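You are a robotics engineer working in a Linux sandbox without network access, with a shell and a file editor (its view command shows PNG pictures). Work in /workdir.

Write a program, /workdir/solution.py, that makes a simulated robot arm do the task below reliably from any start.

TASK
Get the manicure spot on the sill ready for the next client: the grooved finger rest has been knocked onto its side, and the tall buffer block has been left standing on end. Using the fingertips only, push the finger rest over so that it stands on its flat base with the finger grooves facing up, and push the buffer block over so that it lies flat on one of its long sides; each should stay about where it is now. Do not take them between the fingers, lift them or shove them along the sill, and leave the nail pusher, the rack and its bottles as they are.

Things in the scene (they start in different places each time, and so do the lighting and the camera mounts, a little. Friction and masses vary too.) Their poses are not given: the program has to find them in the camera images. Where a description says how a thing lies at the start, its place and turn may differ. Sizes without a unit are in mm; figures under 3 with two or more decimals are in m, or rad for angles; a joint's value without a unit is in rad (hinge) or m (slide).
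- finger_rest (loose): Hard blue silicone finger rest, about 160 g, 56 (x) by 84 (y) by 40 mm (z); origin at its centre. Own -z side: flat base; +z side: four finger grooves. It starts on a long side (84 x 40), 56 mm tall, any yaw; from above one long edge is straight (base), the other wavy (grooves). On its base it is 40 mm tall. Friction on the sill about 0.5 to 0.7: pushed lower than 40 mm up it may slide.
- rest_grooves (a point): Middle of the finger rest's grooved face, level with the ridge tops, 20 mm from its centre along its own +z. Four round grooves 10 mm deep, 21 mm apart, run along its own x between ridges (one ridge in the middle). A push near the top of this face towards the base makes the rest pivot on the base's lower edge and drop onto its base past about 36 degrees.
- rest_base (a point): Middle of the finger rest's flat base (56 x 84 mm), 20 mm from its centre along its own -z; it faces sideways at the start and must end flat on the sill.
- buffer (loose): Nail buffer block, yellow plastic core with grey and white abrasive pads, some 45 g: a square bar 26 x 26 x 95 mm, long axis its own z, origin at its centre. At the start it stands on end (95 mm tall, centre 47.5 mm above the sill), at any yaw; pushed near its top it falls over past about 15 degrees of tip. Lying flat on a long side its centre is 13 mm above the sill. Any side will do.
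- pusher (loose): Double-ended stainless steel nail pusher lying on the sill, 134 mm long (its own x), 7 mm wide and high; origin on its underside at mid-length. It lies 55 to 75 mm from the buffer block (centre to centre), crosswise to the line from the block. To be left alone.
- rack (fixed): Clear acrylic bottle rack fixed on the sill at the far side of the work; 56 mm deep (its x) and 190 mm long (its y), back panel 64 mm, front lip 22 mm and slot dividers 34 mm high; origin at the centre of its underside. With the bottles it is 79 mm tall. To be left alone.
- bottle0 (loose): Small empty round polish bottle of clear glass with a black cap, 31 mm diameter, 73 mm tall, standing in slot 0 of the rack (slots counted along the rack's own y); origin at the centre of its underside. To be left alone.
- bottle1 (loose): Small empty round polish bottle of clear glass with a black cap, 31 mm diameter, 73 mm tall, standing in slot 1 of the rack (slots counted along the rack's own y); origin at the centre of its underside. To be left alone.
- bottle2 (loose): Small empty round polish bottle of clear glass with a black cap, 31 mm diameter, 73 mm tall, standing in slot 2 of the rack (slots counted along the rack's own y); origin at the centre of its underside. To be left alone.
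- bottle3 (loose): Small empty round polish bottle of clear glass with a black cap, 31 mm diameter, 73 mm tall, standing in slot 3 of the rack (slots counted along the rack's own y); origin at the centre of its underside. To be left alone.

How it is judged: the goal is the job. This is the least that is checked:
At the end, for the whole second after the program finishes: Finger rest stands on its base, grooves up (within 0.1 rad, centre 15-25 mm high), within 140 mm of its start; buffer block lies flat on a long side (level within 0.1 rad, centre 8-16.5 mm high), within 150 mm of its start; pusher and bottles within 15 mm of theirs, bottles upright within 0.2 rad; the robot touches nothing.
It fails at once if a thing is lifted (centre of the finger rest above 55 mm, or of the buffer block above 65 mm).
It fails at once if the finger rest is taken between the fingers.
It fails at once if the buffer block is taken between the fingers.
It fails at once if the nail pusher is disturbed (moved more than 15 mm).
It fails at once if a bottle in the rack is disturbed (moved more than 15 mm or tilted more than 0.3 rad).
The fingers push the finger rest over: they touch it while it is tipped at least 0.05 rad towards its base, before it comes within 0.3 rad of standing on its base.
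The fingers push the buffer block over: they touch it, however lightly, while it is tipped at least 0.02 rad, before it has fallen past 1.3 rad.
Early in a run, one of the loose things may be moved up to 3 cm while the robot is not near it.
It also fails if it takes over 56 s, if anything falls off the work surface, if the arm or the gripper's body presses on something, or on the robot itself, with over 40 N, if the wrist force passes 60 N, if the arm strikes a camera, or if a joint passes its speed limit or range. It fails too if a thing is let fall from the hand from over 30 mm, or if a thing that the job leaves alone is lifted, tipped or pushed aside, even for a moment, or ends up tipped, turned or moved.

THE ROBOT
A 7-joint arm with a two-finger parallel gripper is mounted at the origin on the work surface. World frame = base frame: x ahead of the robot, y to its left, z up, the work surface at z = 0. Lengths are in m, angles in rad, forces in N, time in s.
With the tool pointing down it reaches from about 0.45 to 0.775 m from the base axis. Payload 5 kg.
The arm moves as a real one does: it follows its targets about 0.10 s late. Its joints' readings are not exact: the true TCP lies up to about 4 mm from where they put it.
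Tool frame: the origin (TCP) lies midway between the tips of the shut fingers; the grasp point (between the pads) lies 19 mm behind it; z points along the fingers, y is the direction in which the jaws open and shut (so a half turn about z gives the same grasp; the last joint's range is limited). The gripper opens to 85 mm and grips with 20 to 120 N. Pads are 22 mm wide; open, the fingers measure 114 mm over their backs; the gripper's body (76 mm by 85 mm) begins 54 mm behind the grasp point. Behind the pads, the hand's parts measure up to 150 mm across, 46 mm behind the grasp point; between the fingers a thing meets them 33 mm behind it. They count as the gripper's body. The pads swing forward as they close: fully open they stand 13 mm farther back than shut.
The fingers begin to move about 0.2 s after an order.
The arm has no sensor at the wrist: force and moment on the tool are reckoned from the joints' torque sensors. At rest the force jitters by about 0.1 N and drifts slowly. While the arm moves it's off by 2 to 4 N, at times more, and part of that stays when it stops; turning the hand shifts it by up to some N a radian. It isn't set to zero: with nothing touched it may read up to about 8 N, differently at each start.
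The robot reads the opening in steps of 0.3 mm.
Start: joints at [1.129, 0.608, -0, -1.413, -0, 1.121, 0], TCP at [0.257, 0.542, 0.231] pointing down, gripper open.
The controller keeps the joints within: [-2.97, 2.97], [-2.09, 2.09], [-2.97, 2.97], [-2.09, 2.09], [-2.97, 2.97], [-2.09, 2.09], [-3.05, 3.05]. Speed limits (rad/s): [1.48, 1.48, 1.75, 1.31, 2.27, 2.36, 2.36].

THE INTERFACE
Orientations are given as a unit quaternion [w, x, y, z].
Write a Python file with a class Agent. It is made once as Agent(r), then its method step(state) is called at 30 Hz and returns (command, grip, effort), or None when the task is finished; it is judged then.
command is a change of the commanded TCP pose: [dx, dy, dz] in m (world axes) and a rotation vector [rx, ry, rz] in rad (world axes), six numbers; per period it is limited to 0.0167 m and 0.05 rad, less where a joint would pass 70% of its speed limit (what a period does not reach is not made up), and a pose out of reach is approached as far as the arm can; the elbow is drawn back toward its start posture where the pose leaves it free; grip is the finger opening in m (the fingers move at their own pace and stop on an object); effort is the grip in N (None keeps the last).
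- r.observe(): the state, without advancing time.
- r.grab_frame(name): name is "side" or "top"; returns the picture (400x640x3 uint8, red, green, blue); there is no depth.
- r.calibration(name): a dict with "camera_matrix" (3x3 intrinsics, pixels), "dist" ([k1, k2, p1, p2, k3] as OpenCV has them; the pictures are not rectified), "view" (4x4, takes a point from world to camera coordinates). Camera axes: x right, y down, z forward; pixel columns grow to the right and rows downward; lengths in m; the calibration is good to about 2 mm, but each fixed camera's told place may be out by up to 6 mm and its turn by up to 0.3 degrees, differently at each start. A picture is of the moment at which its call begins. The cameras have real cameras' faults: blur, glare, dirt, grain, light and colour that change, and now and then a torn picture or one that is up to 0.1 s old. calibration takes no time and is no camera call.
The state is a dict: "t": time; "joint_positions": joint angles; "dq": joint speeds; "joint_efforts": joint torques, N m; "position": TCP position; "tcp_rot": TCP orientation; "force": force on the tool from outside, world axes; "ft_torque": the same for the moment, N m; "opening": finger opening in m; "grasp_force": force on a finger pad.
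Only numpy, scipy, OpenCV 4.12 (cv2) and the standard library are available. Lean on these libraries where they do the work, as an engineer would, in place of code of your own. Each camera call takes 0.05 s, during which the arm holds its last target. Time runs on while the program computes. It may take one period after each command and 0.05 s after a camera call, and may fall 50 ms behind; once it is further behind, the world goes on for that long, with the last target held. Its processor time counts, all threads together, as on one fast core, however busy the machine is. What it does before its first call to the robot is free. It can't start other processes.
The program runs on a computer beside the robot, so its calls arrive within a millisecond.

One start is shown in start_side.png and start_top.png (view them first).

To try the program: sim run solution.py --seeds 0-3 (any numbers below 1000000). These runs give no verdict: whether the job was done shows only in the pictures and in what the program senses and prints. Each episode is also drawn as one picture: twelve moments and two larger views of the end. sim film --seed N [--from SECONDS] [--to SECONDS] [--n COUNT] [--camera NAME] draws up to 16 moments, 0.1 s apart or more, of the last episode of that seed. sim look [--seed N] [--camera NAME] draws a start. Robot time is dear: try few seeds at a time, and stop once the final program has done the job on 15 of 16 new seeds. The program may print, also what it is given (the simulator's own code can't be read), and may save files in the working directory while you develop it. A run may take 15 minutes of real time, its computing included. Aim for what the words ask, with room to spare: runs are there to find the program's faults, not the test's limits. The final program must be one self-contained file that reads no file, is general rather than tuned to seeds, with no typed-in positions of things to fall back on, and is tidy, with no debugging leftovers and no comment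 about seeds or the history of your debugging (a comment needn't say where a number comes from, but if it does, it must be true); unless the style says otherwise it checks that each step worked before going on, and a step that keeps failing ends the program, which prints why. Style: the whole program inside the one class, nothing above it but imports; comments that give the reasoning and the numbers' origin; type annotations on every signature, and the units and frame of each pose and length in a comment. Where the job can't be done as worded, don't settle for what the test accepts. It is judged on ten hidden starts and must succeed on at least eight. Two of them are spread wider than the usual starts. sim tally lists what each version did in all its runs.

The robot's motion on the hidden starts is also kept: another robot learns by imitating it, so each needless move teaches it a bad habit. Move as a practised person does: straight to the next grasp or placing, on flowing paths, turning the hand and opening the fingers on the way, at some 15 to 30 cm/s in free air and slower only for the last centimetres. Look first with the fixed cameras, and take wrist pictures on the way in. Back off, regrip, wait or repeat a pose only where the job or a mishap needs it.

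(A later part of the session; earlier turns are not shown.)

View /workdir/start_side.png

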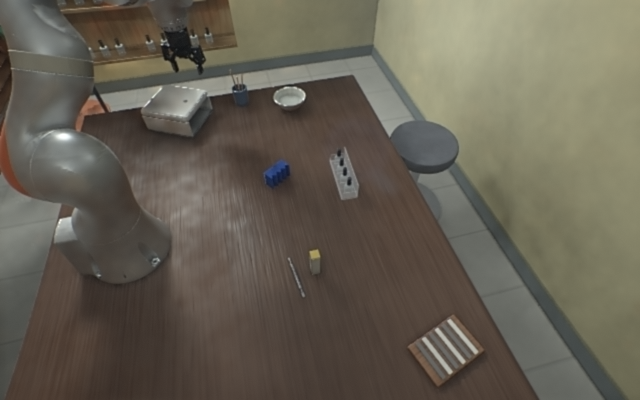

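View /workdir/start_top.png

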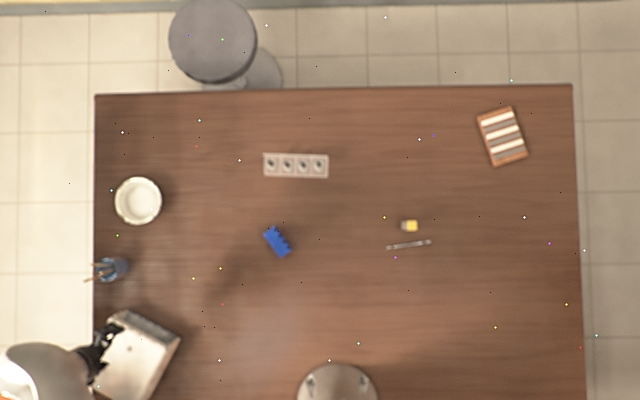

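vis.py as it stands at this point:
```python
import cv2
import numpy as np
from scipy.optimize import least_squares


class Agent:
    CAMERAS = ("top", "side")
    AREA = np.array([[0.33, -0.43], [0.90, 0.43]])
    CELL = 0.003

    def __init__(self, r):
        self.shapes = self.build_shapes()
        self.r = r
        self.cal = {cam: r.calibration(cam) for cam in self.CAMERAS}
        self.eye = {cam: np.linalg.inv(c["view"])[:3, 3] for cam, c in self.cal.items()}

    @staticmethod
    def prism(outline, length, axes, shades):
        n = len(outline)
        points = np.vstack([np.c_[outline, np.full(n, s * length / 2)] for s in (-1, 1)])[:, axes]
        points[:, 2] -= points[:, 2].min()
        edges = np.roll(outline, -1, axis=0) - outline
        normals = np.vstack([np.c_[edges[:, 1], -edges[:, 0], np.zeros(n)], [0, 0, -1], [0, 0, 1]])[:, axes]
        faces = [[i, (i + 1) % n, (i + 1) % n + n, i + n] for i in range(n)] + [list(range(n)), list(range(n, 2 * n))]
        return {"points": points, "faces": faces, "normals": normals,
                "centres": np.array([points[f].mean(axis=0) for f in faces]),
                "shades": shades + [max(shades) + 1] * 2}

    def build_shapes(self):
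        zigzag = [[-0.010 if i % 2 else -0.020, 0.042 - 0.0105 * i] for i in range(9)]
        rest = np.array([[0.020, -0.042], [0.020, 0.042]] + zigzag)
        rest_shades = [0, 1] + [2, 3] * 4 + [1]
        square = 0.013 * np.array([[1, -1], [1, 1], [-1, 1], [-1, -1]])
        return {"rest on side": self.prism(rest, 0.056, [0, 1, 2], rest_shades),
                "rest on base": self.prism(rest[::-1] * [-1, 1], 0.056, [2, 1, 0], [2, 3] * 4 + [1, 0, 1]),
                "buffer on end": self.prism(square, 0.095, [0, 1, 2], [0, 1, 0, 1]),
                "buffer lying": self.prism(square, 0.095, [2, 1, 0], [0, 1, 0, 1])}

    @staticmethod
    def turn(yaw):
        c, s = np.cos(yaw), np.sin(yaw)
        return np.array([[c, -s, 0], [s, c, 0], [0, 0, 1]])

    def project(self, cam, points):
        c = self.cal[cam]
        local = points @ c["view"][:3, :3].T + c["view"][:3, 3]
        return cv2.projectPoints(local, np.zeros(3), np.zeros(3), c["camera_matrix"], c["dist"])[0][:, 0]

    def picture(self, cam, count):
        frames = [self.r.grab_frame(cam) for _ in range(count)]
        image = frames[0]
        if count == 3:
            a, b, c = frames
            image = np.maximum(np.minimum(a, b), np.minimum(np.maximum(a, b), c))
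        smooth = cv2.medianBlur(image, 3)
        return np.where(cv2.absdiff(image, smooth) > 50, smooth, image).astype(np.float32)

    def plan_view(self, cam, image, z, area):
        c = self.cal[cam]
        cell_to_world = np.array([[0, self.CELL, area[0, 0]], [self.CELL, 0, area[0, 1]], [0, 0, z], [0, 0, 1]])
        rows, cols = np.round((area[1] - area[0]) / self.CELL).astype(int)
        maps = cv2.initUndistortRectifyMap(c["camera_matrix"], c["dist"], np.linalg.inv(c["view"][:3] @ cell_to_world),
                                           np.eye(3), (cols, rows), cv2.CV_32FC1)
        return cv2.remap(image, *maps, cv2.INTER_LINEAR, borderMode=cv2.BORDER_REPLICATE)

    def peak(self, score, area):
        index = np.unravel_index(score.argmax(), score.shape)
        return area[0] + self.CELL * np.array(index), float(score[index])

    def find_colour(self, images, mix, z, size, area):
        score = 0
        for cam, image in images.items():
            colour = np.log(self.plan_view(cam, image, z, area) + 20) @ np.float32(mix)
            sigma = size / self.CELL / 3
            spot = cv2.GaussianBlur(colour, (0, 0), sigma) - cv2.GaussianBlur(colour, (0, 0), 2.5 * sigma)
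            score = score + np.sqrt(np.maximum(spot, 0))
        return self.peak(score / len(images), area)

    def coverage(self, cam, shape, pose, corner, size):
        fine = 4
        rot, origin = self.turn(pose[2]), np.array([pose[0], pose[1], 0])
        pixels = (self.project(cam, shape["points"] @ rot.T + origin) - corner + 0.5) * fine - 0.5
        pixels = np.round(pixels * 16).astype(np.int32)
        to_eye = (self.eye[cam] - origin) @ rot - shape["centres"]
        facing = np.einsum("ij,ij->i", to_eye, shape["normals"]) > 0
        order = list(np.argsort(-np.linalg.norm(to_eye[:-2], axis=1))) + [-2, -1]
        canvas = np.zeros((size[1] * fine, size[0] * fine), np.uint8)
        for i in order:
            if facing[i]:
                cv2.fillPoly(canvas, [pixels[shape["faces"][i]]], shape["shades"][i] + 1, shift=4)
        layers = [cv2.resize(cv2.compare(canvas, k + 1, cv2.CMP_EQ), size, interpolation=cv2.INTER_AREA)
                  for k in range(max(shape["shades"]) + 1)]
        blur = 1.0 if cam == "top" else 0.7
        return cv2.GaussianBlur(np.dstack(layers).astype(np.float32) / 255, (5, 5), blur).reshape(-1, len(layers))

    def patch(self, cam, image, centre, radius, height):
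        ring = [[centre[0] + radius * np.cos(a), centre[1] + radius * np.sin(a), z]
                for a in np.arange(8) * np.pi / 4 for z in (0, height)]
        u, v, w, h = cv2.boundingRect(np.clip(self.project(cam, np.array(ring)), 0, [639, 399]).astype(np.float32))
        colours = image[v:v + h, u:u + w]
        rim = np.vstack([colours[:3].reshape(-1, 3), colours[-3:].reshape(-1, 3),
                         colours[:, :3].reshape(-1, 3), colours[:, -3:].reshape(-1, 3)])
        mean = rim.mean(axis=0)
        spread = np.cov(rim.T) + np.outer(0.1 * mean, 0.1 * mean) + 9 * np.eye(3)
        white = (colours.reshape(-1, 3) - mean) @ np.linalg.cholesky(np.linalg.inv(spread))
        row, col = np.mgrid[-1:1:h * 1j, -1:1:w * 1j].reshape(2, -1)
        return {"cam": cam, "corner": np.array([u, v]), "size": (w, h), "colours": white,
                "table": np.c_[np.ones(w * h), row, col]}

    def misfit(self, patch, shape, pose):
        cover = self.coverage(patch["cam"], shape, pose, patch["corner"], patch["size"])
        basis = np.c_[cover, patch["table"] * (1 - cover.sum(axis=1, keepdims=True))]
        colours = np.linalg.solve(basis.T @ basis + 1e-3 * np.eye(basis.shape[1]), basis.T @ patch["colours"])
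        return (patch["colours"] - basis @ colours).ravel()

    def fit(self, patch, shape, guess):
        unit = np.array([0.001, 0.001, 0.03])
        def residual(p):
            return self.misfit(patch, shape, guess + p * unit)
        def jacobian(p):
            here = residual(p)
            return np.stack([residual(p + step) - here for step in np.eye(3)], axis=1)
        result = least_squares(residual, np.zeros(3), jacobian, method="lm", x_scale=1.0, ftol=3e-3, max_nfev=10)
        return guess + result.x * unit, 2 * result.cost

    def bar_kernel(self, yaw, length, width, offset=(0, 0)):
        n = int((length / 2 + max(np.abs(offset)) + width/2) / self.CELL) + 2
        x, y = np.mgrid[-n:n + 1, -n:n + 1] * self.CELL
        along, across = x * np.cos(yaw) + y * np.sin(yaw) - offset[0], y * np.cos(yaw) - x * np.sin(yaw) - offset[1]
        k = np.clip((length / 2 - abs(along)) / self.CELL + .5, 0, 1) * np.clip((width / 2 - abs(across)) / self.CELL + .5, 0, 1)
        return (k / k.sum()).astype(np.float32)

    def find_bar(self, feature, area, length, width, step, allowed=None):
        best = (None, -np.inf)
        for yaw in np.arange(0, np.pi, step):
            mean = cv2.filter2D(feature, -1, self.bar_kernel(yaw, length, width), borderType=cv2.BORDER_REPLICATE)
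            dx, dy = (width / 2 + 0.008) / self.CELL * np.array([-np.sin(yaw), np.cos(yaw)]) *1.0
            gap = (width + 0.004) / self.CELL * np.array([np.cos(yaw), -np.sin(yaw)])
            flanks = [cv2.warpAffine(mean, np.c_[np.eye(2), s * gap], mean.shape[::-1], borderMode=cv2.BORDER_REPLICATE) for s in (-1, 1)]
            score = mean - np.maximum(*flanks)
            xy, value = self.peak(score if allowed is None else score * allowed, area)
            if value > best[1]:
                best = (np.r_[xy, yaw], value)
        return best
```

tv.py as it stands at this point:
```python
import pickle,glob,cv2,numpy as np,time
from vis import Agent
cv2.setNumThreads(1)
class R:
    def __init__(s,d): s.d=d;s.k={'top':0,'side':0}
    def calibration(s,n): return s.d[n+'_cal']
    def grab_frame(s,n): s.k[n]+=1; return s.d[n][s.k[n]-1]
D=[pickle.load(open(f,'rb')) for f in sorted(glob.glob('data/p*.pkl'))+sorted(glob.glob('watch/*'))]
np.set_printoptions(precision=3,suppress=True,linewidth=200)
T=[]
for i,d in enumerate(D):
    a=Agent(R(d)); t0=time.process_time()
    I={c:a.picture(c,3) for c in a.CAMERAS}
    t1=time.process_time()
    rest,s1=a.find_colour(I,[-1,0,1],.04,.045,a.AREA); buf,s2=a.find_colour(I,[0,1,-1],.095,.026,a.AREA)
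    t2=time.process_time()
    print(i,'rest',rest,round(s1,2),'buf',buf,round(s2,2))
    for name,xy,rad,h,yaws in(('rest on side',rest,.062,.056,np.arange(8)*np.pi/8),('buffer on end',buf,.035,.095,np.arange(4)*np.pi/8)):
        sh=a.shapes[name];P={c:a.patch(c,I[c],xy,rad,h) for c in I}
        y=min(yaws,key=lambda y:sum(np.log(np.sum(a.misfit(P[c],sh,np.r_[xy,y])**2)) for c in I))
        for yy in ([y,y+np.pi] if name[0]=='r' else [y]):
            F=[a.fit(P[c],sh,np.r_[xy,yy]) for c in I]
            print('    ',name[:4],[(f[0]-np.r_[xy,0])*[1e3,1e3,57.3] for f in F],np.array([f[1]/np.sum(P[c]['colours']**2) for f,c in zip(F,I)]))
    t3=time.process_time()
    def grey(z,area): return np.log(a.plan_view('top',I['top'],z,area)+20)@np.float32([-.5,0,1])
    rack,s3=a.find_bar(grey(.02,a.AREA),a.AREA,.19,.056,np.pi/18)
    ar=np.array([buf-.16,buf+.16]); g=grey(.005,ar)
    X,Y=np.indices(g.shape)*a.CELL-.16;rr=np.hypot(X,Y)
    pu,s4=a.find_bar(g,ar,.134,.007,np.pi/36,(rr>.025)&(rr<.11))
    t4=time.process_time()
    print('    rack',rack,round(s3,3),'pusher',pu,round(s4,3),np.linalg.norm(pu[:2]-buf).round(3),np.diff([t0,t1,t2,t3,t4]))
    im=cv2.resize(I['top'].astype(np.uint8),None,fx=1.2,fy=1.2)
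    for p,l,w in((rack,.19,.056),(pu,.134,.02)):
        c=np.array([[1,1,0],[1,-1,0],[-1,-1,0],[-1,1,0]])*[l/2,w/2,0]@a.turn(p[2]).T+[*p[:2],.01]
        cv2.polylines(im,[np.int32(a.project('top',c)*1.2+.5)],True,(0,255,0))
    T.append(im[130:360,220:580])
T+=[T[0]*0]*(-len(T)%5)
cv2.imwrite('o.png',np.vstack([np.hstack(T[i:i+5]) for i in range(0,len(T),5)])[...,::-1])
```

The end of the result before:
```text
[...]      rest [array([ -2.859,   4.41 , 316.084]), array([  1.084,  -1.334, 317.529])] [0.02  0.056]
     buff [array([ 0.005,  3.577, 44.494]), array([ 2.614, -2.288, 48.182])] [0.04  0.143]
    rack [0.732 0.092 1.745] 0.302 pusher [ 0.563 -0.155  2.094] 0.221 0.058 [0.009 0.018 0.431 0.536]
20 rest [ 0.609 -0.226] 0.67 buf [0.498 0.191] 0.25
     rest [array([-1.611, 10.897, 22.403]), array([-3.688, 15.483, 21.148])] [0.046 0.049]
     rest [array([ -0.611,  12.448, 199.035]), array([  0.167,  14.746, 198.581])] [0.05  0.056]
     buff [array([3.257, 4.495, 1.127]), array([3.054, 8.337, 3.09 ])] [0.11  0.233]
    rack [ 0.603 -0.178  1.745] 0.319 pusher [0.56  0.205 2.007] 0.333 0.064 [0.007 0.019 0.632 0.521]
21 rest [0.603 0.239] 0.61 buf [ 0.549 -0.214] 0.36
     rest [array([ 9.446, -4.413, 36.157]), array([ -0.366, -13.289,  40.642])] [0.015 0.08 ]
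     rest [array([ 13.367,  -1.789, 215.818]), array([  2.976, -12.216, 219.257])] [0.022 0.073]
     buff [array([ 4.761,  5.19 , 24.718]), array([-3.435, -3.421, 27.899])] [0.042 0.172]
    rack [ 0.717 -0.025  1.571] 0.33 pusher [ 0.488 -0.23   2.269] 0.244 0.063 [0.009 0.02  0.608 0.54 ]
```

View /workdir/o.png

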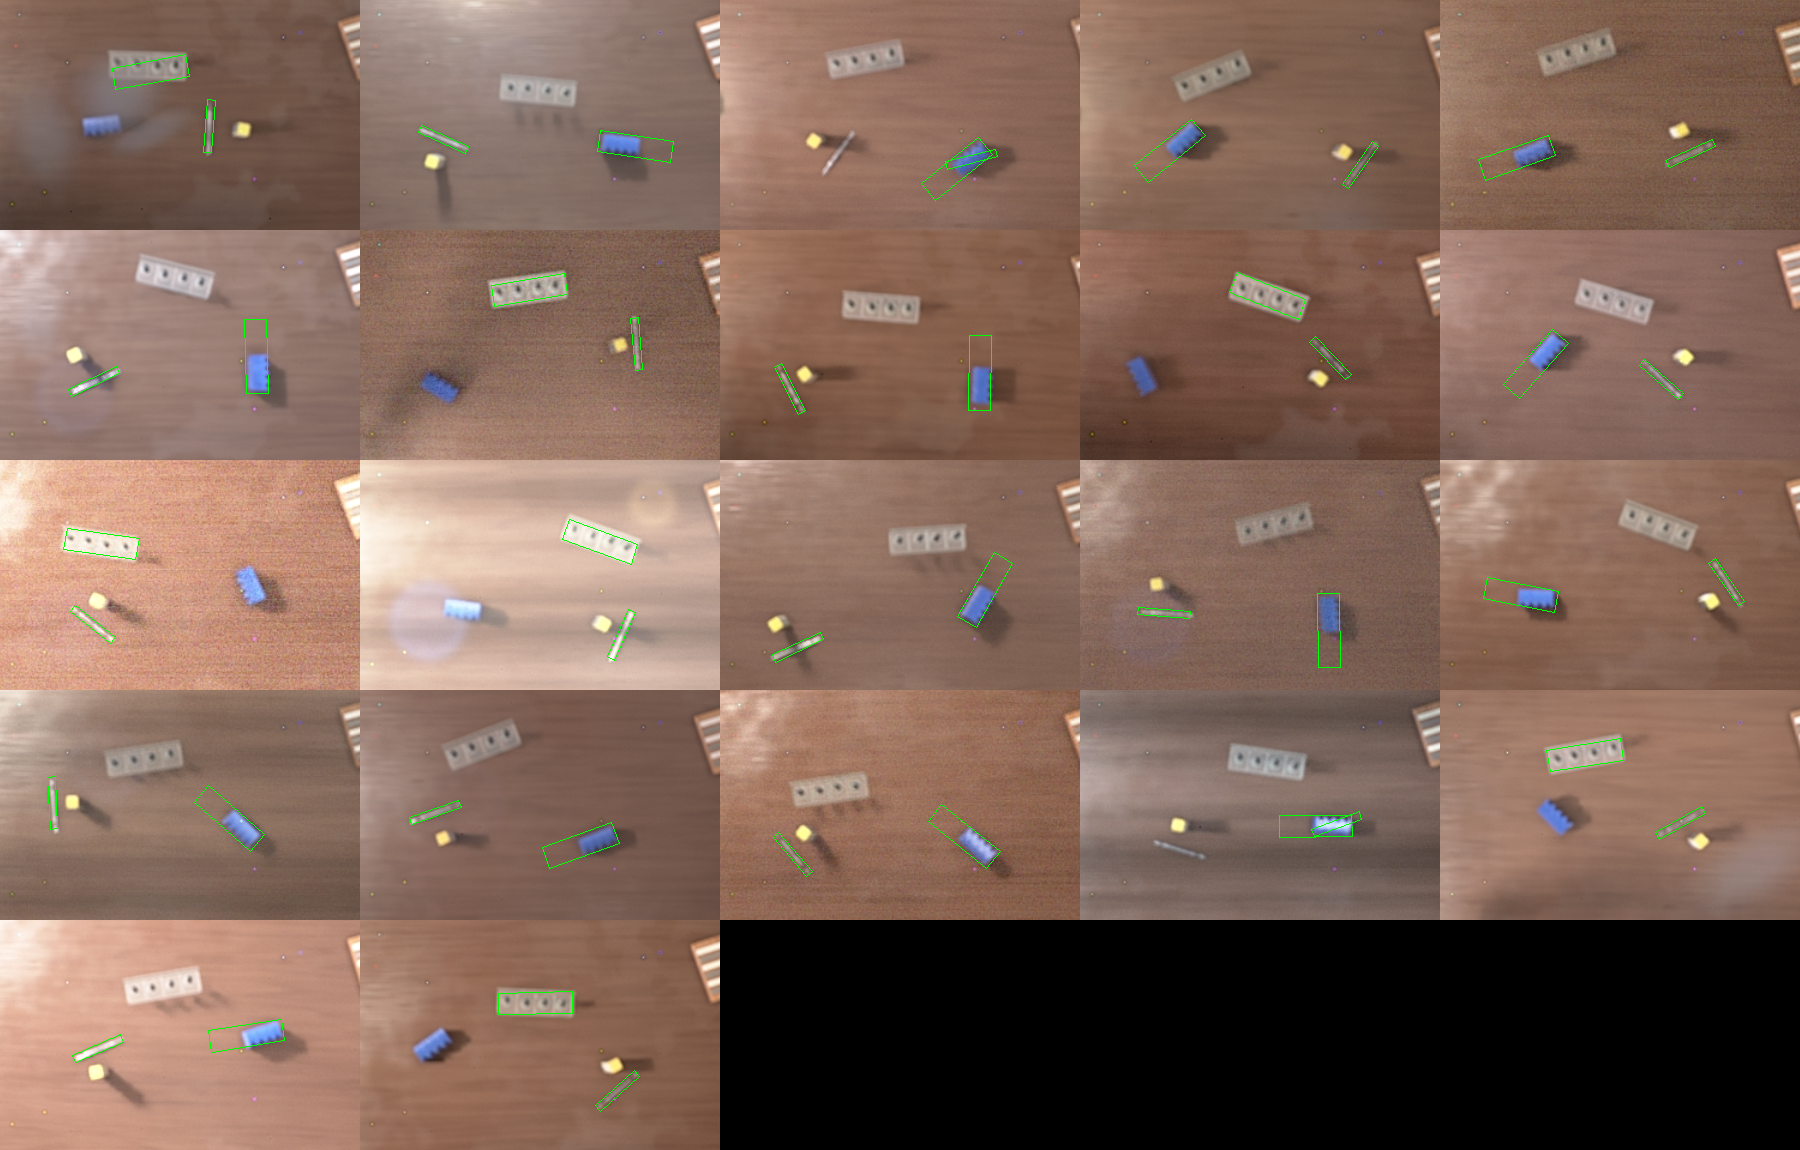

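```bash
cd /workdir; python3 - <<'E'
s=open('vis.py').read()
a=s.index('    def find_colour'); b=s.index('    def coverage'); c=s.index('    def patch')
s=s[:a]+'''    def find_colour(self, images, mix, z, size, area, avoid=None):
        score = 0
        for cam, image in images.items():
            colour = np.log(self.plan_view(cam, image, z, area) + 20) @ np.float32(mix)
            n = int(size / self.CELL) | 1
            spot = cv2.morphologyEx(cv2.blur(colour, (n // 2, n // 2)), cv2.MORPH_TOPHAT, np.ones((2 * n + 1, 2 * n + 1), np.uint8))
            score = score + np.sqrt(np.maximum(cv2.GaussianBlur(spot, (0, 0), n / 4), 0))
        if avoid is not None:
            cv2.circle(score, np.int32((avoid - area[0]) / self.CELL)[::-1], int(0.08 / self.CELL), 0, -1)
        return self.peak(score / len(images), area)

    def outline_rest(self, image, xy):
        area = np.array([xy - 0.09, xy + 0.09])
        view = np.log(cv2.GaussianBlur(self.plan_view("top", image, 0.045, area), (0, 0), 1) + 20)
        blue = view[..., 2] - view[..., 0]
        mask = np.uint8(blue > (np.median(blue) + np.percentile(blue, 95)) / 2)
        blob = max(cv2.findContours(mask, cv2.RETR_EXTERNAL, cv2.CHAIN_APPROX_NONE)[0], key=cv2.contourArea)
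        m = cv2.moments(blob)
        centre = area[0] + self.CELL * np.array([m["m01"], m["m10"]]) / m["m00"]
        return np.r_[centre, 0.5 * np.arctan2(2 * m["mu11"], m["mu02"] - m["mu20"]) + np.pi / 2]

    def waviness(self, cam, image, pose):
        across, along = np.linspace(-0.024, 0.024, 17), (np.arange(32) - 15.5) * 0.021 / 8
        x, y = np.meshgrid(across, along, indexing="ij")
        points = np.c_[x.ravel(), y.ravel(), np.full(x.size, 0.056)] @ self.turn(pose[2]).T + [*pose[:2], 0]
        pixels = self.project(cam, points).reshape(*x.shape, 2).astype(np.float32)
        strips = np.log(cv2.remap(image, pixels, None, cv2.INTER_LINEAR) + 20)
        wave = np.exp(2j * np.pi * along / 0.021) * np.hanning(34)[1:-1] / 16
        power = np.sum(np.abs(np.einsum("ijc,j->ic", strips - strips.mean(axis=1, keepdims=True), wave)) ** 2, axis=1)
        return np.sqrt(power[:7].mean()), np.sqrt(power[-7:].mean())

'''+s[b:c]+'''    def patch(self, cam, image, shape, pose):
        pixels = self.project(cam, shape["points"] @ self.turn(pose[2]).T + [*pose[:2], 0])
        u, v, w, h = cv2.boundingRect(np.clip(np.vstack([pixels - 7, pixels + 7]), 0, [639, 399]).astype(np.float32))
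        colours = self.detail(image[v:v + h, u:u + w])
        return {"cam": cam, "corner": np.array([u, v]), "size": (w, h), "colours": colours}

    @staticmethod
    def detail(layers):
        return (layers - cv2.blur(layers, (9, 9))).reshape(-1, layers.shape[2])

    def misfit(self, patch, shape, pose):
        basis = self.detail(self.coverage(patch["cam"], shape, pose, patch["corner"], patch["size"]))
        colours = np.linalg.solve(basis.T @ basis + 1e-2 * np.eye(basis.shape[1]), basis.T @ patch["colours"])
        return patch["colours"] - basis @ colours

    def explained(self, patch, shape, pose):
        spread = [np.linalg.slogdet(e.T @ e / len(e) + np.eye(3))[1] for e in (patch["colours"], self.misfit(patch, shape, pose))]
        return spread[0] - spread[1]

    def fit(self, patch, shape, guess):
        unit = np.array([0.001, 0.001, 0.03])
        left = self.misfit(patch, shape, guess)
        white = np.linalg.cholesky(np.linalg.inv(left.T @ left / len(left) + np.eye(3)))
        def residual(p):
            return (self.misfit(patch, shape, guess + p * unit) @ white).ravel()
        def jacobian(p):
            here = residual(p)
            return np.stack([residual(p + step) - here for step in np.eye(3)], axis=1)
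        result = least_squares(residual, np.zeros(3), jacobian, method="lm", x_scale=1.0, ftol=3e-3, max_nfev=10)
        pose = guess + result.x * unit
        return pose, self.explained(patch, shape, pose)

    def find_bar(self, feature, area, length, width, count, reach=1.0):
        rows, cols = feature.shape
        n = max(rows, cols)
        long, wide = int(length / self.CELL) | 1, int(width / self.CELL) | 1
        inner = np.hypot(*(np.indices((n, n)) - n / 2)) * self.CELL < reach
        best = (None, -np.inf)
        for yaw in np.arange(count) * np.pi / count:
            rot = np.array([[np.cos(yaw), np.sin(yaw)], [-np.sin(yaw), np.cos(yaw)]])
            to_map = np.c_[rot, np.array([cols, rows]) / 2 - rot @ [n / 2, n / 2]]
            turned = cv2.warpAffine(feature, to_map, (n, n), flags=cv2.INTER_LINEAR | cv2.WARP_INVERSE_MAP, borderMode=cv2.BORDER_REPLICATE)
            turned = cv2.blur(turned, (2, 5))
            edge = [np.roll(turned, s * max(wide // 2 - 2, 0), 1) - np.roll(turned, s * (wide // 2 + 3), 1) for s in (-1, 1)]
            contrast = np.minimum(*edge)
            score = cv2.blur(np.sign(contrast) * np.sqrt(np.abs(contrast)), (1, long)) * inner
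            _, value, _, cell = cv2.minMaxLoc(score)
            if value > best[1]:
                best = (np.r_[area[0] + self.CELL * (to_map @ [*cell, 1])[::-1], yaw], value)
        return best
'''
s=s.replace(".reshape(-1, len(layers))","")
open('vis.py','w').write(s)
t=open('tv.py').read()
a=t.index("    rest,s1=");b=t.index("    t3=")
t=t[:a]+'''    rest,s1=a.find_colour(I,[-1,0,1],.04,.045,a.AREA); buf,s2=a.find_colour(I,[0,1,-1],.095,.026,a.AREA,rest)
    t2=time.process_time()
    print(i,'rest',rest,round(s1,2),'buf',buf,round(s2,2))
    p=a.outline_rest(I['top'],rest);sh=a.shapes['rest on side'];P={c:a.patch(c,I[c],sh,p) for c in I}
    for yy in (0,np.pi):
        F=[a.fit(P[c],sh,p+[0,0,yy]) for c in I]
        print('    rest',*[(f[0]-p)*[1e3,1e3,57.3] for f in F],np.array([f[1] for f in F]),np.array([a.waviness(c,I[c],f[0]) for f,c in zip(F,I)]).ravel())
    sh=a.shapes['buffer on end'];P={c:a.patch(c,I[c],sh,np.r_[buf,0]) for c in I}
    for yy in (0,np.pi/4):
        F=[a.fit(P[c],sh,np.r_[buf,yy]) for c in I]
        print('    buf ',*[(f[0]-np.r_[buf,0])*[1e3,1e3,57.3] for f in F],np.array([f[1] for f in F]))
'''+t[b:]
t=t.replace("np.pi/18)","24)").replace("np.pi/36,(rr>.025)&(rr<.11))","36,.11)")
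open('tv.py','w').write(t)
E
OPENBLAS_NUM_THREADS=1 python3 tv.py
```

View /workdir/o.png

```text
0 rest [0.591 0.176] 0.71 buf [ 0.585 -0.181] 0.51
    rest [-0.799  0.423 -0.465] [-7.446 -3.277 -0.391] [1.907 1.806] [0.055 0.01  0.136 0.011]
    rest [  1.659   0.956 179.691] [ -3.276  -2.636 180.024] [1.298 1.346] [0.007 0.054 0.01  0.122]
    buf  [-0.444  3.268 -3.466] [-6.752  1.383  0.999] [3.603 1.33 ]
    buf  [ 0.196  3.384 74.088] [-4.757 -0.172 57.191] [3.747 0.938]
    rack [0.592 0.208 1.702] 0.295 pusher [ 0.59  -0.101  0.   ] 0.611 0.08 [0.305 0.071 0.565 0.11 ]
1 rest [ 0.543 -0.22 ] 0.93 buf [0.51  0.248] 0.5
    rest [ 1.696 -0.612 -0.281] [6.613 0.7   0.08 ] [1.609 0.392] [0.011 0.085 0.017 0.209]
    rest [ -0.325  -0.802 180.183] [  4.836  -6.243 181.969] [2.558 0.544] [0.088 0.011 0.203 0.015]
    buf  [0. 0. 0.] [ 5.757  3.247 -1.453] [1.534 0.641]
    buf  [-2.7   -0.867 66.804] [  2.345 -13.547  76.225] [3.384 2.139]
    rack [ 0.535 -0.254  1.44 ] 0.356 pusher [0.563 0.236 1.134] 0.529 0.054 [0.331 0.013 0.478 0.063]
2 rest [ 0.495 -0.181] 0.91 buf [0.531 0.191] 0.3
    rest [-1.831 -0.774  1.876] [-0.506  1.257  1.26 ] [1.157 0.924] [0.006 0.048 0.018 0.058]
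    rest [  0.829   1.227 180.674] [  1.691   3.97  180.51 ] [2.049 1.344] [0.052 0.006 0.054 0.014]
    buf  [ 2.798  8.678 -0.992] [ 3.154  7.555 -3.56 ] [1.146 0.724]
    buf  [ 3.091  9.403 56.258] [ 3.763  7.136 45.758] [1.937 0.798]
    rack [ 0.49  -0.184  2.225] 0.337 pusher [0.499 0.154 2.531] 0.584 0.049 [0.041 0.01  0.444 0.067]
3 rest [0.564 0.173] 0.87 buf [ 0.534 -0.217] 0.54
    rest [-0.637  0.357  0.994] [-1.383  0.348  3.032] [2.35  1.266] [0.09  0.012 0.179 0.023]
    rest [  2.522   3.607 182.582] [ -0.228   1.821 182.453] [1.338 1.129] [0.012 0.077 0.025 0.169]
    buf  [  1.003   3.691 -24.123] [ 1.834  0.056 -5.415] [2.868 0.963]
    buf  [ 0.409  2.984 54.749] [ 1.365 -0.146 47.411] [3.977 1.828]
    rack [0.726 0.113 1.963] 0.34 pusher [ 0.504 -0.274  2.531] 0.515 0.064 [0.072 0.012 0.455 0.061]
4 rest [0.531 0.167] 0.83 buf [ 0.588 -0.175] 0.56
    rest [-0.545  1.765  2.328] [-1.309  4.055  2.419] [1.709 1.444] [0.069 0.012 0.178 0.018]
    rest [  2.195   1.855 182.382] [  0.296   4.985 181.483] [1.145 1.147] [0.013 0.068 0.015 0.176]
    buf  [-0.791 -2.156 24.569] [-0.909  2.347 26.536] [3.727 2.667]
    buf  [ 0.016 -1.577 27.102] [-0.929  2.203 34.747] [3.68  2.035]
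    rack [0.522 0.197 1.963] 0.322 pusher [ 0.528 -0.211  2.007] 0.528 0.07 [0.128 0.013 0.539 0.07 ]
5 rest [ 0.534 -0.223] 0.93 buf [0.585 0.23 ] 0.37
    rest [ 1.098 -2.859 -0.497] [ 2.243 -3.179 -0.496] [1.849 1.615] [0.094 0.005 0.332 0.016]
    rest [  0.911   1.154 179.122] [  2.429   1.583 181.007] [1.143 0.921] [0.004 0.087 0.012 0.312]
    buf  [ 3.655  0.598 27.462] [ 0.469 -0.286  0.284] [1.549 1.579]
    buf  [ 2.849  0.193 30.612] [-0.143 -0.197 42.819] [1.54  1.465]
    rack [ 0.5   -0.223  0.   ] 0.374 pusher [0.521 0.189 2.007] 0.546 0.077 [0.006 0.011 0.409 0.066]
6 rest [0.516 0.215] 0.87 buf [ 0.63 -0.22] 0.57
    rest [ 1.608 -0.12  -0.136] [ 6.989  4.94  -0.66 ] [1.353 1.912] [0.071 0.027 0.152 0.015]
    rest [ -1.682   3.008 178.943] [  4.983   6.932 179.677] [0.993 1.418] [0.028 0.063 0.015 0.152]
    buf  [-4.416 -3.082  9.956] [-0.551  3.084 16.22 ] [1.893 2.614]
    buf  [-5.152 -3.038 25.369] [ 0.125  3.428 21.913] [1.936 2.171]
    rack [0.764 0.004 1.702] 0.353 pusher [ 0.637 -0.278  0.087] 0.582 0.058 [0.086 0.013 0.496 0.062]
7 rest [ 0.522 -0.208] 1.01 buf [0.543 0.212] 0.35
    rest [ 0.347 -3.553  0.955] [-1.486  1.973  0.679] [2.167 1.988] [0.102 0.006 0.243 0.009]
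    rest [  0.278   0.256 180.313] [ -1.03    6.042 180.119] [1.312 1.134] [0.009 0.096 0.01  0.234]
    buf  [-4.7    5.782 23.503] [-7.232 11.521 35.12 ] [1.888 1.324]
    buf  [-4.905  5.705 41.814] [ 7.024  7.367 39.325] [2.854 0.425]
    rack [ 0.544 -0.211  0.   ] 0.447 pusher [0.498 0.271 0.524] 0.636 0.074 [0.006 0.012 0.533 0.066]
8 rest [0.537 0.254] 0.87 buf [ 0.54  -0.184] 0.5
    rest [0.673 0.128 0.557] [-1.178 -9.32   3.825] [1.096 1.54 ] [0.008 0.043 0.006 0.014]
    rest [ -0.542   2.628 180.743] [ -2.7    -5.217 180.971] [1.933 1.814] [0.044 0.008 0.014 0.008]
    buf  [-0.103  0.611  0.292] [-1.478 -1.531 10.643] [1.249 0.873]
    buf  [-1.002  1.819 53.014] [-2.824 -2.205 55.072] [3.854 2.869]
    rack [ 0.739 -0.065  1.309] 0.356 pusher [ 0.589 -0.222  0.785] 0.578 0.062 [0.016 0.013 0.509 0.057]
9 rest [0.573 0.155] 0.86 buf [ 0.57 -0.19] 0.56
    rest [0.043 0.491 1.533] [-2.497  9.237  2.56 ] [2.362 1.509] [0.09  0.007 0.122 0.034]
    rest [  3.011   3.77  181.532] [ -1.073  12.533 182.656] [1.264 1.169] [0.006 0.073 0.035 0.116]
    buf  [ 0.917 -0.847 -0.318] [-0.048  6.567  6.607] [1.125 0.876]
    buf  [ 0.51  -2.102 48.263] [-0.451  6.069 42.457] [3.085 1.906]
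    rack [ 0.709 -0.014  1.309] 0.413 pusher [ 0.509 -0.147  0.785] 0.513 0.075 [0.053 0.012 0.479 0.061]
10 rest [ 0.591 -0.199] 0.87 buf [0.555 0.179] 0.36
    rest [ 2.817 -3.24  -1.554] [-0.112  0.223  0.26 ] [0.785 0.438] [0.03  0.041 0.012 0.014]
    rest [  1.858   1.099 180.09 ] [ -4.541   4.804 180.154] [1.199 0.817] [0.07  0.017 0.013 0.011]
    buf  [-0.162  0.961 -0.283] [-0.389  0.205  0.764] [0.086 1.386]
    buf  [13.028  4.72  54.649] [-0.741  0.255 55.23 ] [1.079 1.587]
    rack [0.712 0.174 1.44 ] 0.417 pusher [0.509 0.205 0.873] 0.513 0.053 [0.005 0.009 0.41  0.055]
11 rest [0.525 0.155] 0.53 buf [ 0.498 -0.16 ] 0.41
    rest [4.883 1.049 2.074] [ 8.552  3.076 -0.314] [1.564 0.78 ] [0.007 0.036 0.003 0.08 ]
    rest [  1.322   0.437 180.536] [  9.093   3.257 180.73 ] [2.86  1.135] [0.037 0.008 0.081 0.003]
    buf  [-3.258 -1.629  0.119] [  3.89    1.222 -13.913] [1.309 1.46 ]
    buf  [-2.749 -1.578 59.631] [ 3.911  1.736 58.796] [2.524 1.909]
    rack [0.524 0.15  1.44 ] 0.265 pusher [ 0.459 -0.219  2.705] 0.463 0.071 [0.049 0.009 0.458 0.057]
12 rest [ 0.546 -0.223] 0.95 buf [0.495 0.272] 0.54
    rest [-0.124 -2.192  1.023] [-2.858 -2.244  0.83 ] [2.516 1.545] [0.094 0.01  0.246 0.012]
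    rest [  1.641   1.611 181.153] [ -2.192   2.016 179.8  ] [1.507 0.91 ] [0.011 0.084 0.015 0.229]
    buf  [ 3.633 -1.202  7.664] [-5.278 -2.175 29.32 ] [1.411 2.959]
    buf  [ 4.219 -1.241 35.231] [-5.182 -0.913 43.685] [3.169 2.265]
    rack [ 0.551 -0.228  2.487] 0.387 pusher [0.434 0.239 2.007] 0.596 0.07 [0.005 0.01  0.545 0.074]
13 rest [ 0.516 -0.19 ] 0.94 buf [0.597 0.236] 0.46
    rest [ 1.058 -2.006 -0.436] [-3.437 -1.851 -0.43 ] [1.645 1.09 ] [0.069 0.018 0.293 0.017]
    rest [  0.988   2.133 179.415] [ -3.409   2.66  179.263] [1.027 0.822] [0.017 0.064 0.019 0.279]
    buf  [-0.208 -1.868  6.898] [-8.462 -3.533 12.8  ] [2.277 2.572]
    buf  [ 0.151 -1.677 42.817] [-4.821 -3.98  59.997] [1.073 1.277]
    rack [ 0.751 -0.061  1.833] 0.361 pusher [0.52  0.224 1.484] 0.467 0.078 [0.016 0.013 0.595 0.07 ]
14 rest [0.546 0.209] 0.85 buf [ 0.546 -0.229] 0.54
    rest [1.982 0.446 1.382] [ 0.586 -2.769  1.837] [1.609 1.461] [0.007 0.108 0.018 0.105]
    rest [ -0.085   0.644 180.525] [ -1.146  -3.071 180.749] [2.365 2.188] [0.113 0.007 0.102 0.022]
    buf  [ 0.792  1.775 -0.95 ] [-1.715  2.162 29.877] [1.164 2.359]
    buf  [-0.204  2.932 36.979] [-2.097  2.223 35.279] [3.393 2.446]
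    rack [0.549 0.223 1.44 ] 0.376 pusher [ 0.593 -0.282  0.611] 0.538 0.071 [0.117 0.012 0.448 0.07 ]
15 rest [ 0.543 -0.181] 0.84 buf [0.597 0.233] 0.46
    rest [ 1.704 -1.298 -0.316] [ 2.764 -7.002  0.033] [1.206 0.838] [0.019 0.042 0.025 0.043]
    rest [ -0.32    0.755 179.334] [  1.1   -4.35 179.28] [2.127 1.182] [0.043 0.02  0.045 0.026]
    buf  [1.105 0.301 3.044] [-0.857 -9.305 16.121] [2.561 1.673]
    buf  [ 0.53   0.276 44.373] [  1.872 -10.259  66.265] [0.933 1.302]
    rack [ 0.566 -0.149  0.916] 0.316 pusher [0.587 0.3   0.087] 0.498 0.068 [0.005 0.01  0.555 0.054]
16 rest [ 0.54  -0.175] 0.89 buf [0.546 0.206] 0.36
    rest [-0.904 -0.226  1.148] [-3.232 -4.674  1.35 ] [2.084 1.657] [0.075 0.008 0.214 0.019]
    rest [  2.303   0.619 181.265] [ -0.722  -2.319 182.338] [1.235 0.99 ] [0.007 0.071 0.018 0.207]
    buf  [ 0.691 -1.38  21.165] [-0.892 -5.526 17.118] [2.895 1.292]
    buf  [ 1.156 -1.099 24.703] [-0.877 -4.712 47.098] [2.942 0.963]
    rack [ 0.526 -0.142  1.963] 0.345 pusher [0.608 0.243 1.92 ] 0.493 0.072 [0.012 0.01  0.534 0.05 ]
17 rest [ 0.531 -0.193] 0.87 buf [0.564 0.224] 0.48
    rest [ 2.263 -2.072  0.074] [ 6.754 -0.347  0.137] [1.652 1.902] [0.102 0.024 0.26  0.017]
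    rest [ -0.244   0.671 180.349] [  4.593   2.548 181.146] [1.122 0.951] [0.017 0.101 0.014 0.256]
    buf  [-0.966 -2.341  5.585] [ 1.102 -2.277  7.706] [0.78  1.558]
    buf  [-1.123 -2.356 51.331] [ 0.355 -2.623 51.083] [1.678 2.063]
    rack [0.673 0.167 1.702] 0.421 pusher [0.509 0.27  0.698] 0.505 0.072 [0.005 0.01  0.421 0.053]
18 rest [ 0.552 -0.226] 0.76 buf [0.561 0.155] 0.36
    rest [ 1.207 -1.594 -0.748] [ 3.005 -0.929 -0.179] [1.994 2.175] [0.141 0.022 0.214 0.024]
    rest [ -0.088  -2.195 179.113] [  1.196  -0.202 179.789] [1.583 1.107] [0.02  0.142 0.022 0.218]
    buf  [-4.488  4.924 -6.819] [-3.647 -0.435  1.916] [2.479 1.705]
    buf  [-4.273  5.99  75.136] [-4.412 -0.784 72.145] [2.474 1.735]
    rack [ 0.717 -0.06   1.44 ] 0.387 pusher [0.491 0.167 1.309] 0.512 0.07 [0.007 0.01  0.322 0.054]
19 rest [0.57  0.158] 0.91 buf [ 0.525 -0.196] 0.52
    rest [ 1.404  0.416 -0.794] [ 4.286 -6.509 -0.232] [2.444 1.652] [0.091 0.003 0.152 0.01 ]
    rest [  0.14    3.438 180.324] [  2.985  -2.971 179.363] [1.269 1.29 ] [0.003 0.085 0.011 0.15 ]
    buf  [-2.704  4.266 36.684] [ 0.632 -1.527 -3.607] [3.574 0.733]
    buf  [-2.372  4.255 44.756] [ 0.253 -2.582 43.495] [3.705 1.6  ]
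    rack [0.733 0.087 1.833] 0.316 pusher [ 0.563 -0.155  2.094] 0.465 0.056 [0.009 0.011 0.53  0.052]
20 rest [ 0.606 -0.217] 0.92 buf [0.498 0.194] 0.35
    rest [ 0.042 -0.229  0.574] [-0.96   3.614  1.22 ] [2.569 1.703] [0.101 0.008 0.144 0.01 ]
    rest [  2.205  -0.122 181.638] [  1.136   3.111 179.772] [1.878 0.944] [0.007 0.098 0.009 0.144]
    buf  [3.524 3.225 2.137] [ 2.501  5.61  -6.23 ] [0.906 1.108]
    buf  [ 3.96   3.334 37.576] [ 2.986  6.055 51.736] [0.98  1.073]
    rack [ 0.597 -0.183  1.833] 0.381 pusher [0.558 0.204 2.007] 0.593 0.061 [0.004 0.009 0.362 0.053]
21 rest [0.606 0.233] 0.86 buf [ 0.552 -0.214] 0.48
    rest [-0.328  0.763  0.917] [-7.794 -9.119  8.298] [2.304 0.925] [0.108 0.014 0.125 0.017]
    rest [  3.613   3.858 181.226] [ -6.721  -9.189 185.064] [1.334 1.116] [0.01  0.086 0.017 0.125]
    buf  [ 1.661  5.026 24.425] [-6.308 -3.295 23.461] [3.587 2.38 ]
    buf  [ 2.016  4.984 26.329] [-5.581 -2.701 47.87 ] [3.578 1.011]
    rack [ 0.716 -0.028  1.571] 0.367 pusher [ 0.489 -0.233  2.269] 0.489 0.066 [0.008 0.011 0.564 0.059]
```

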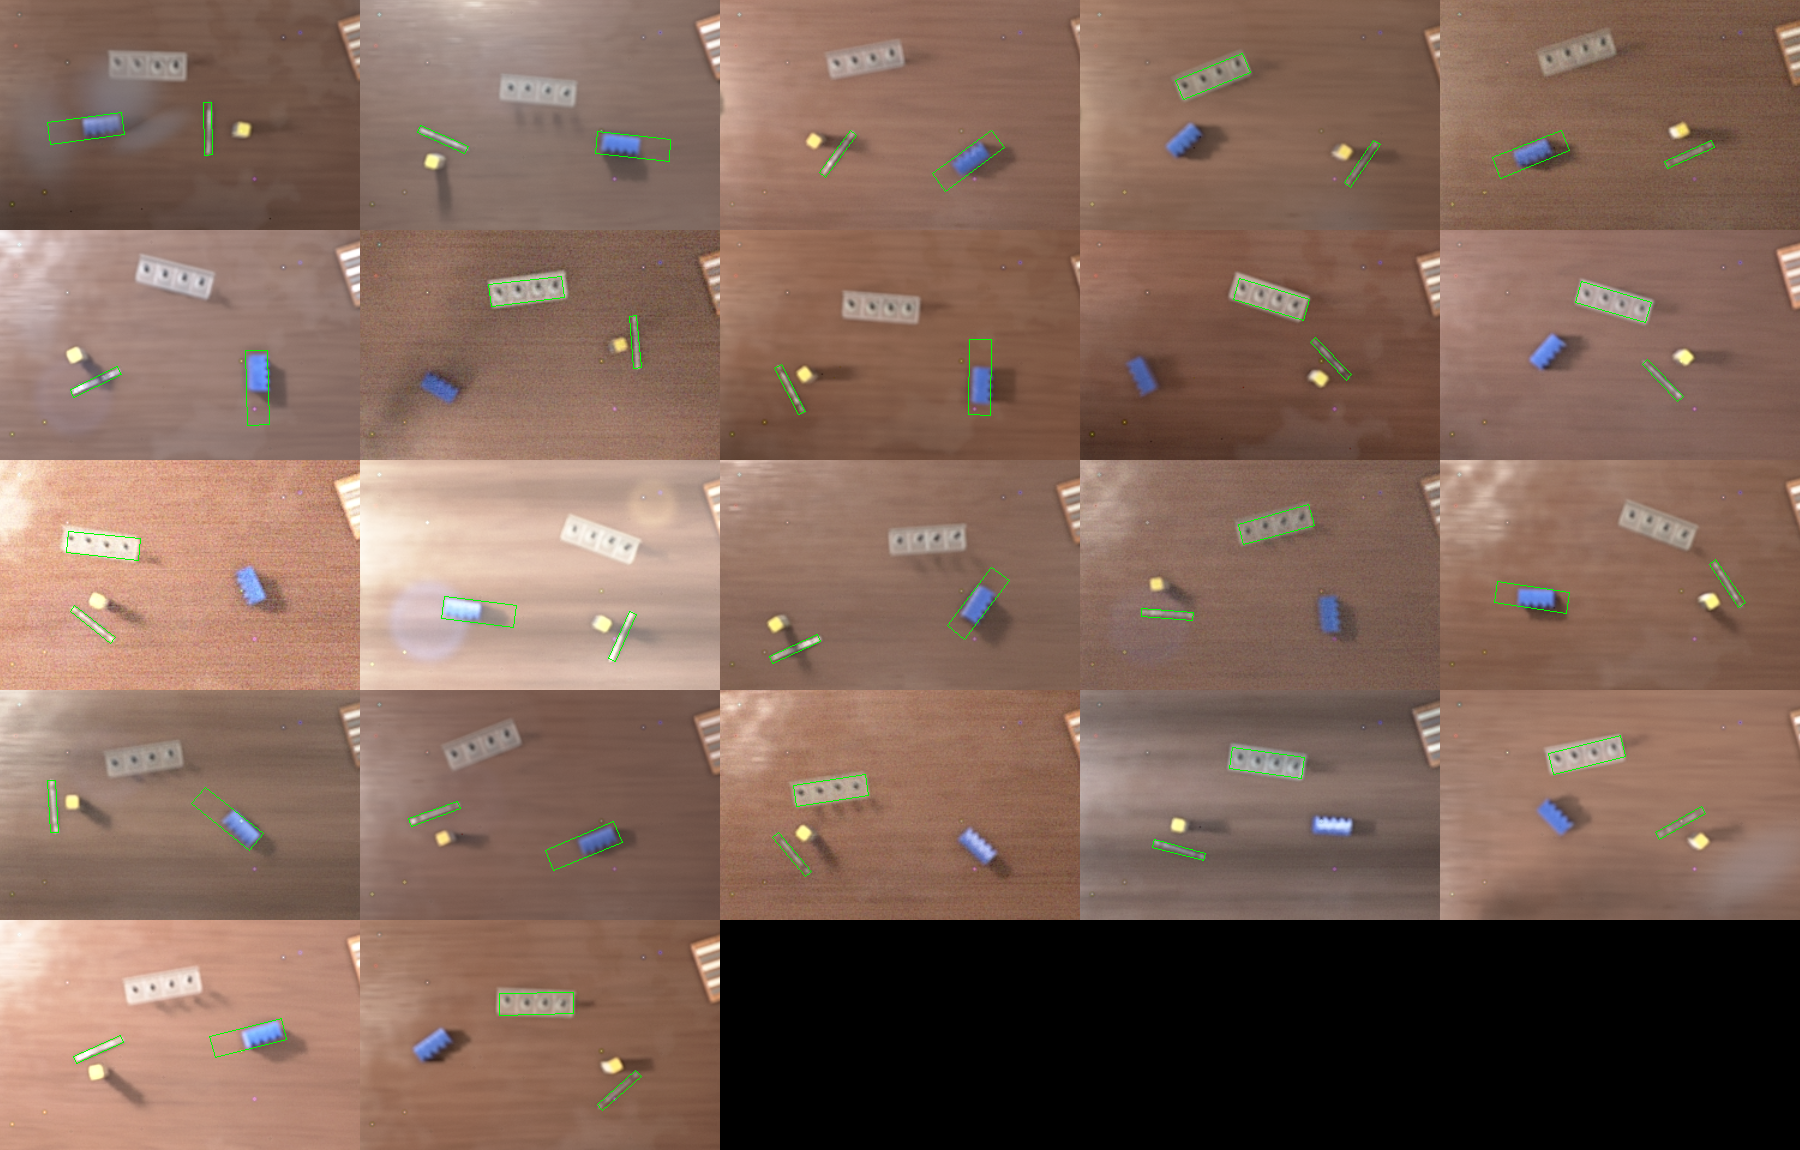

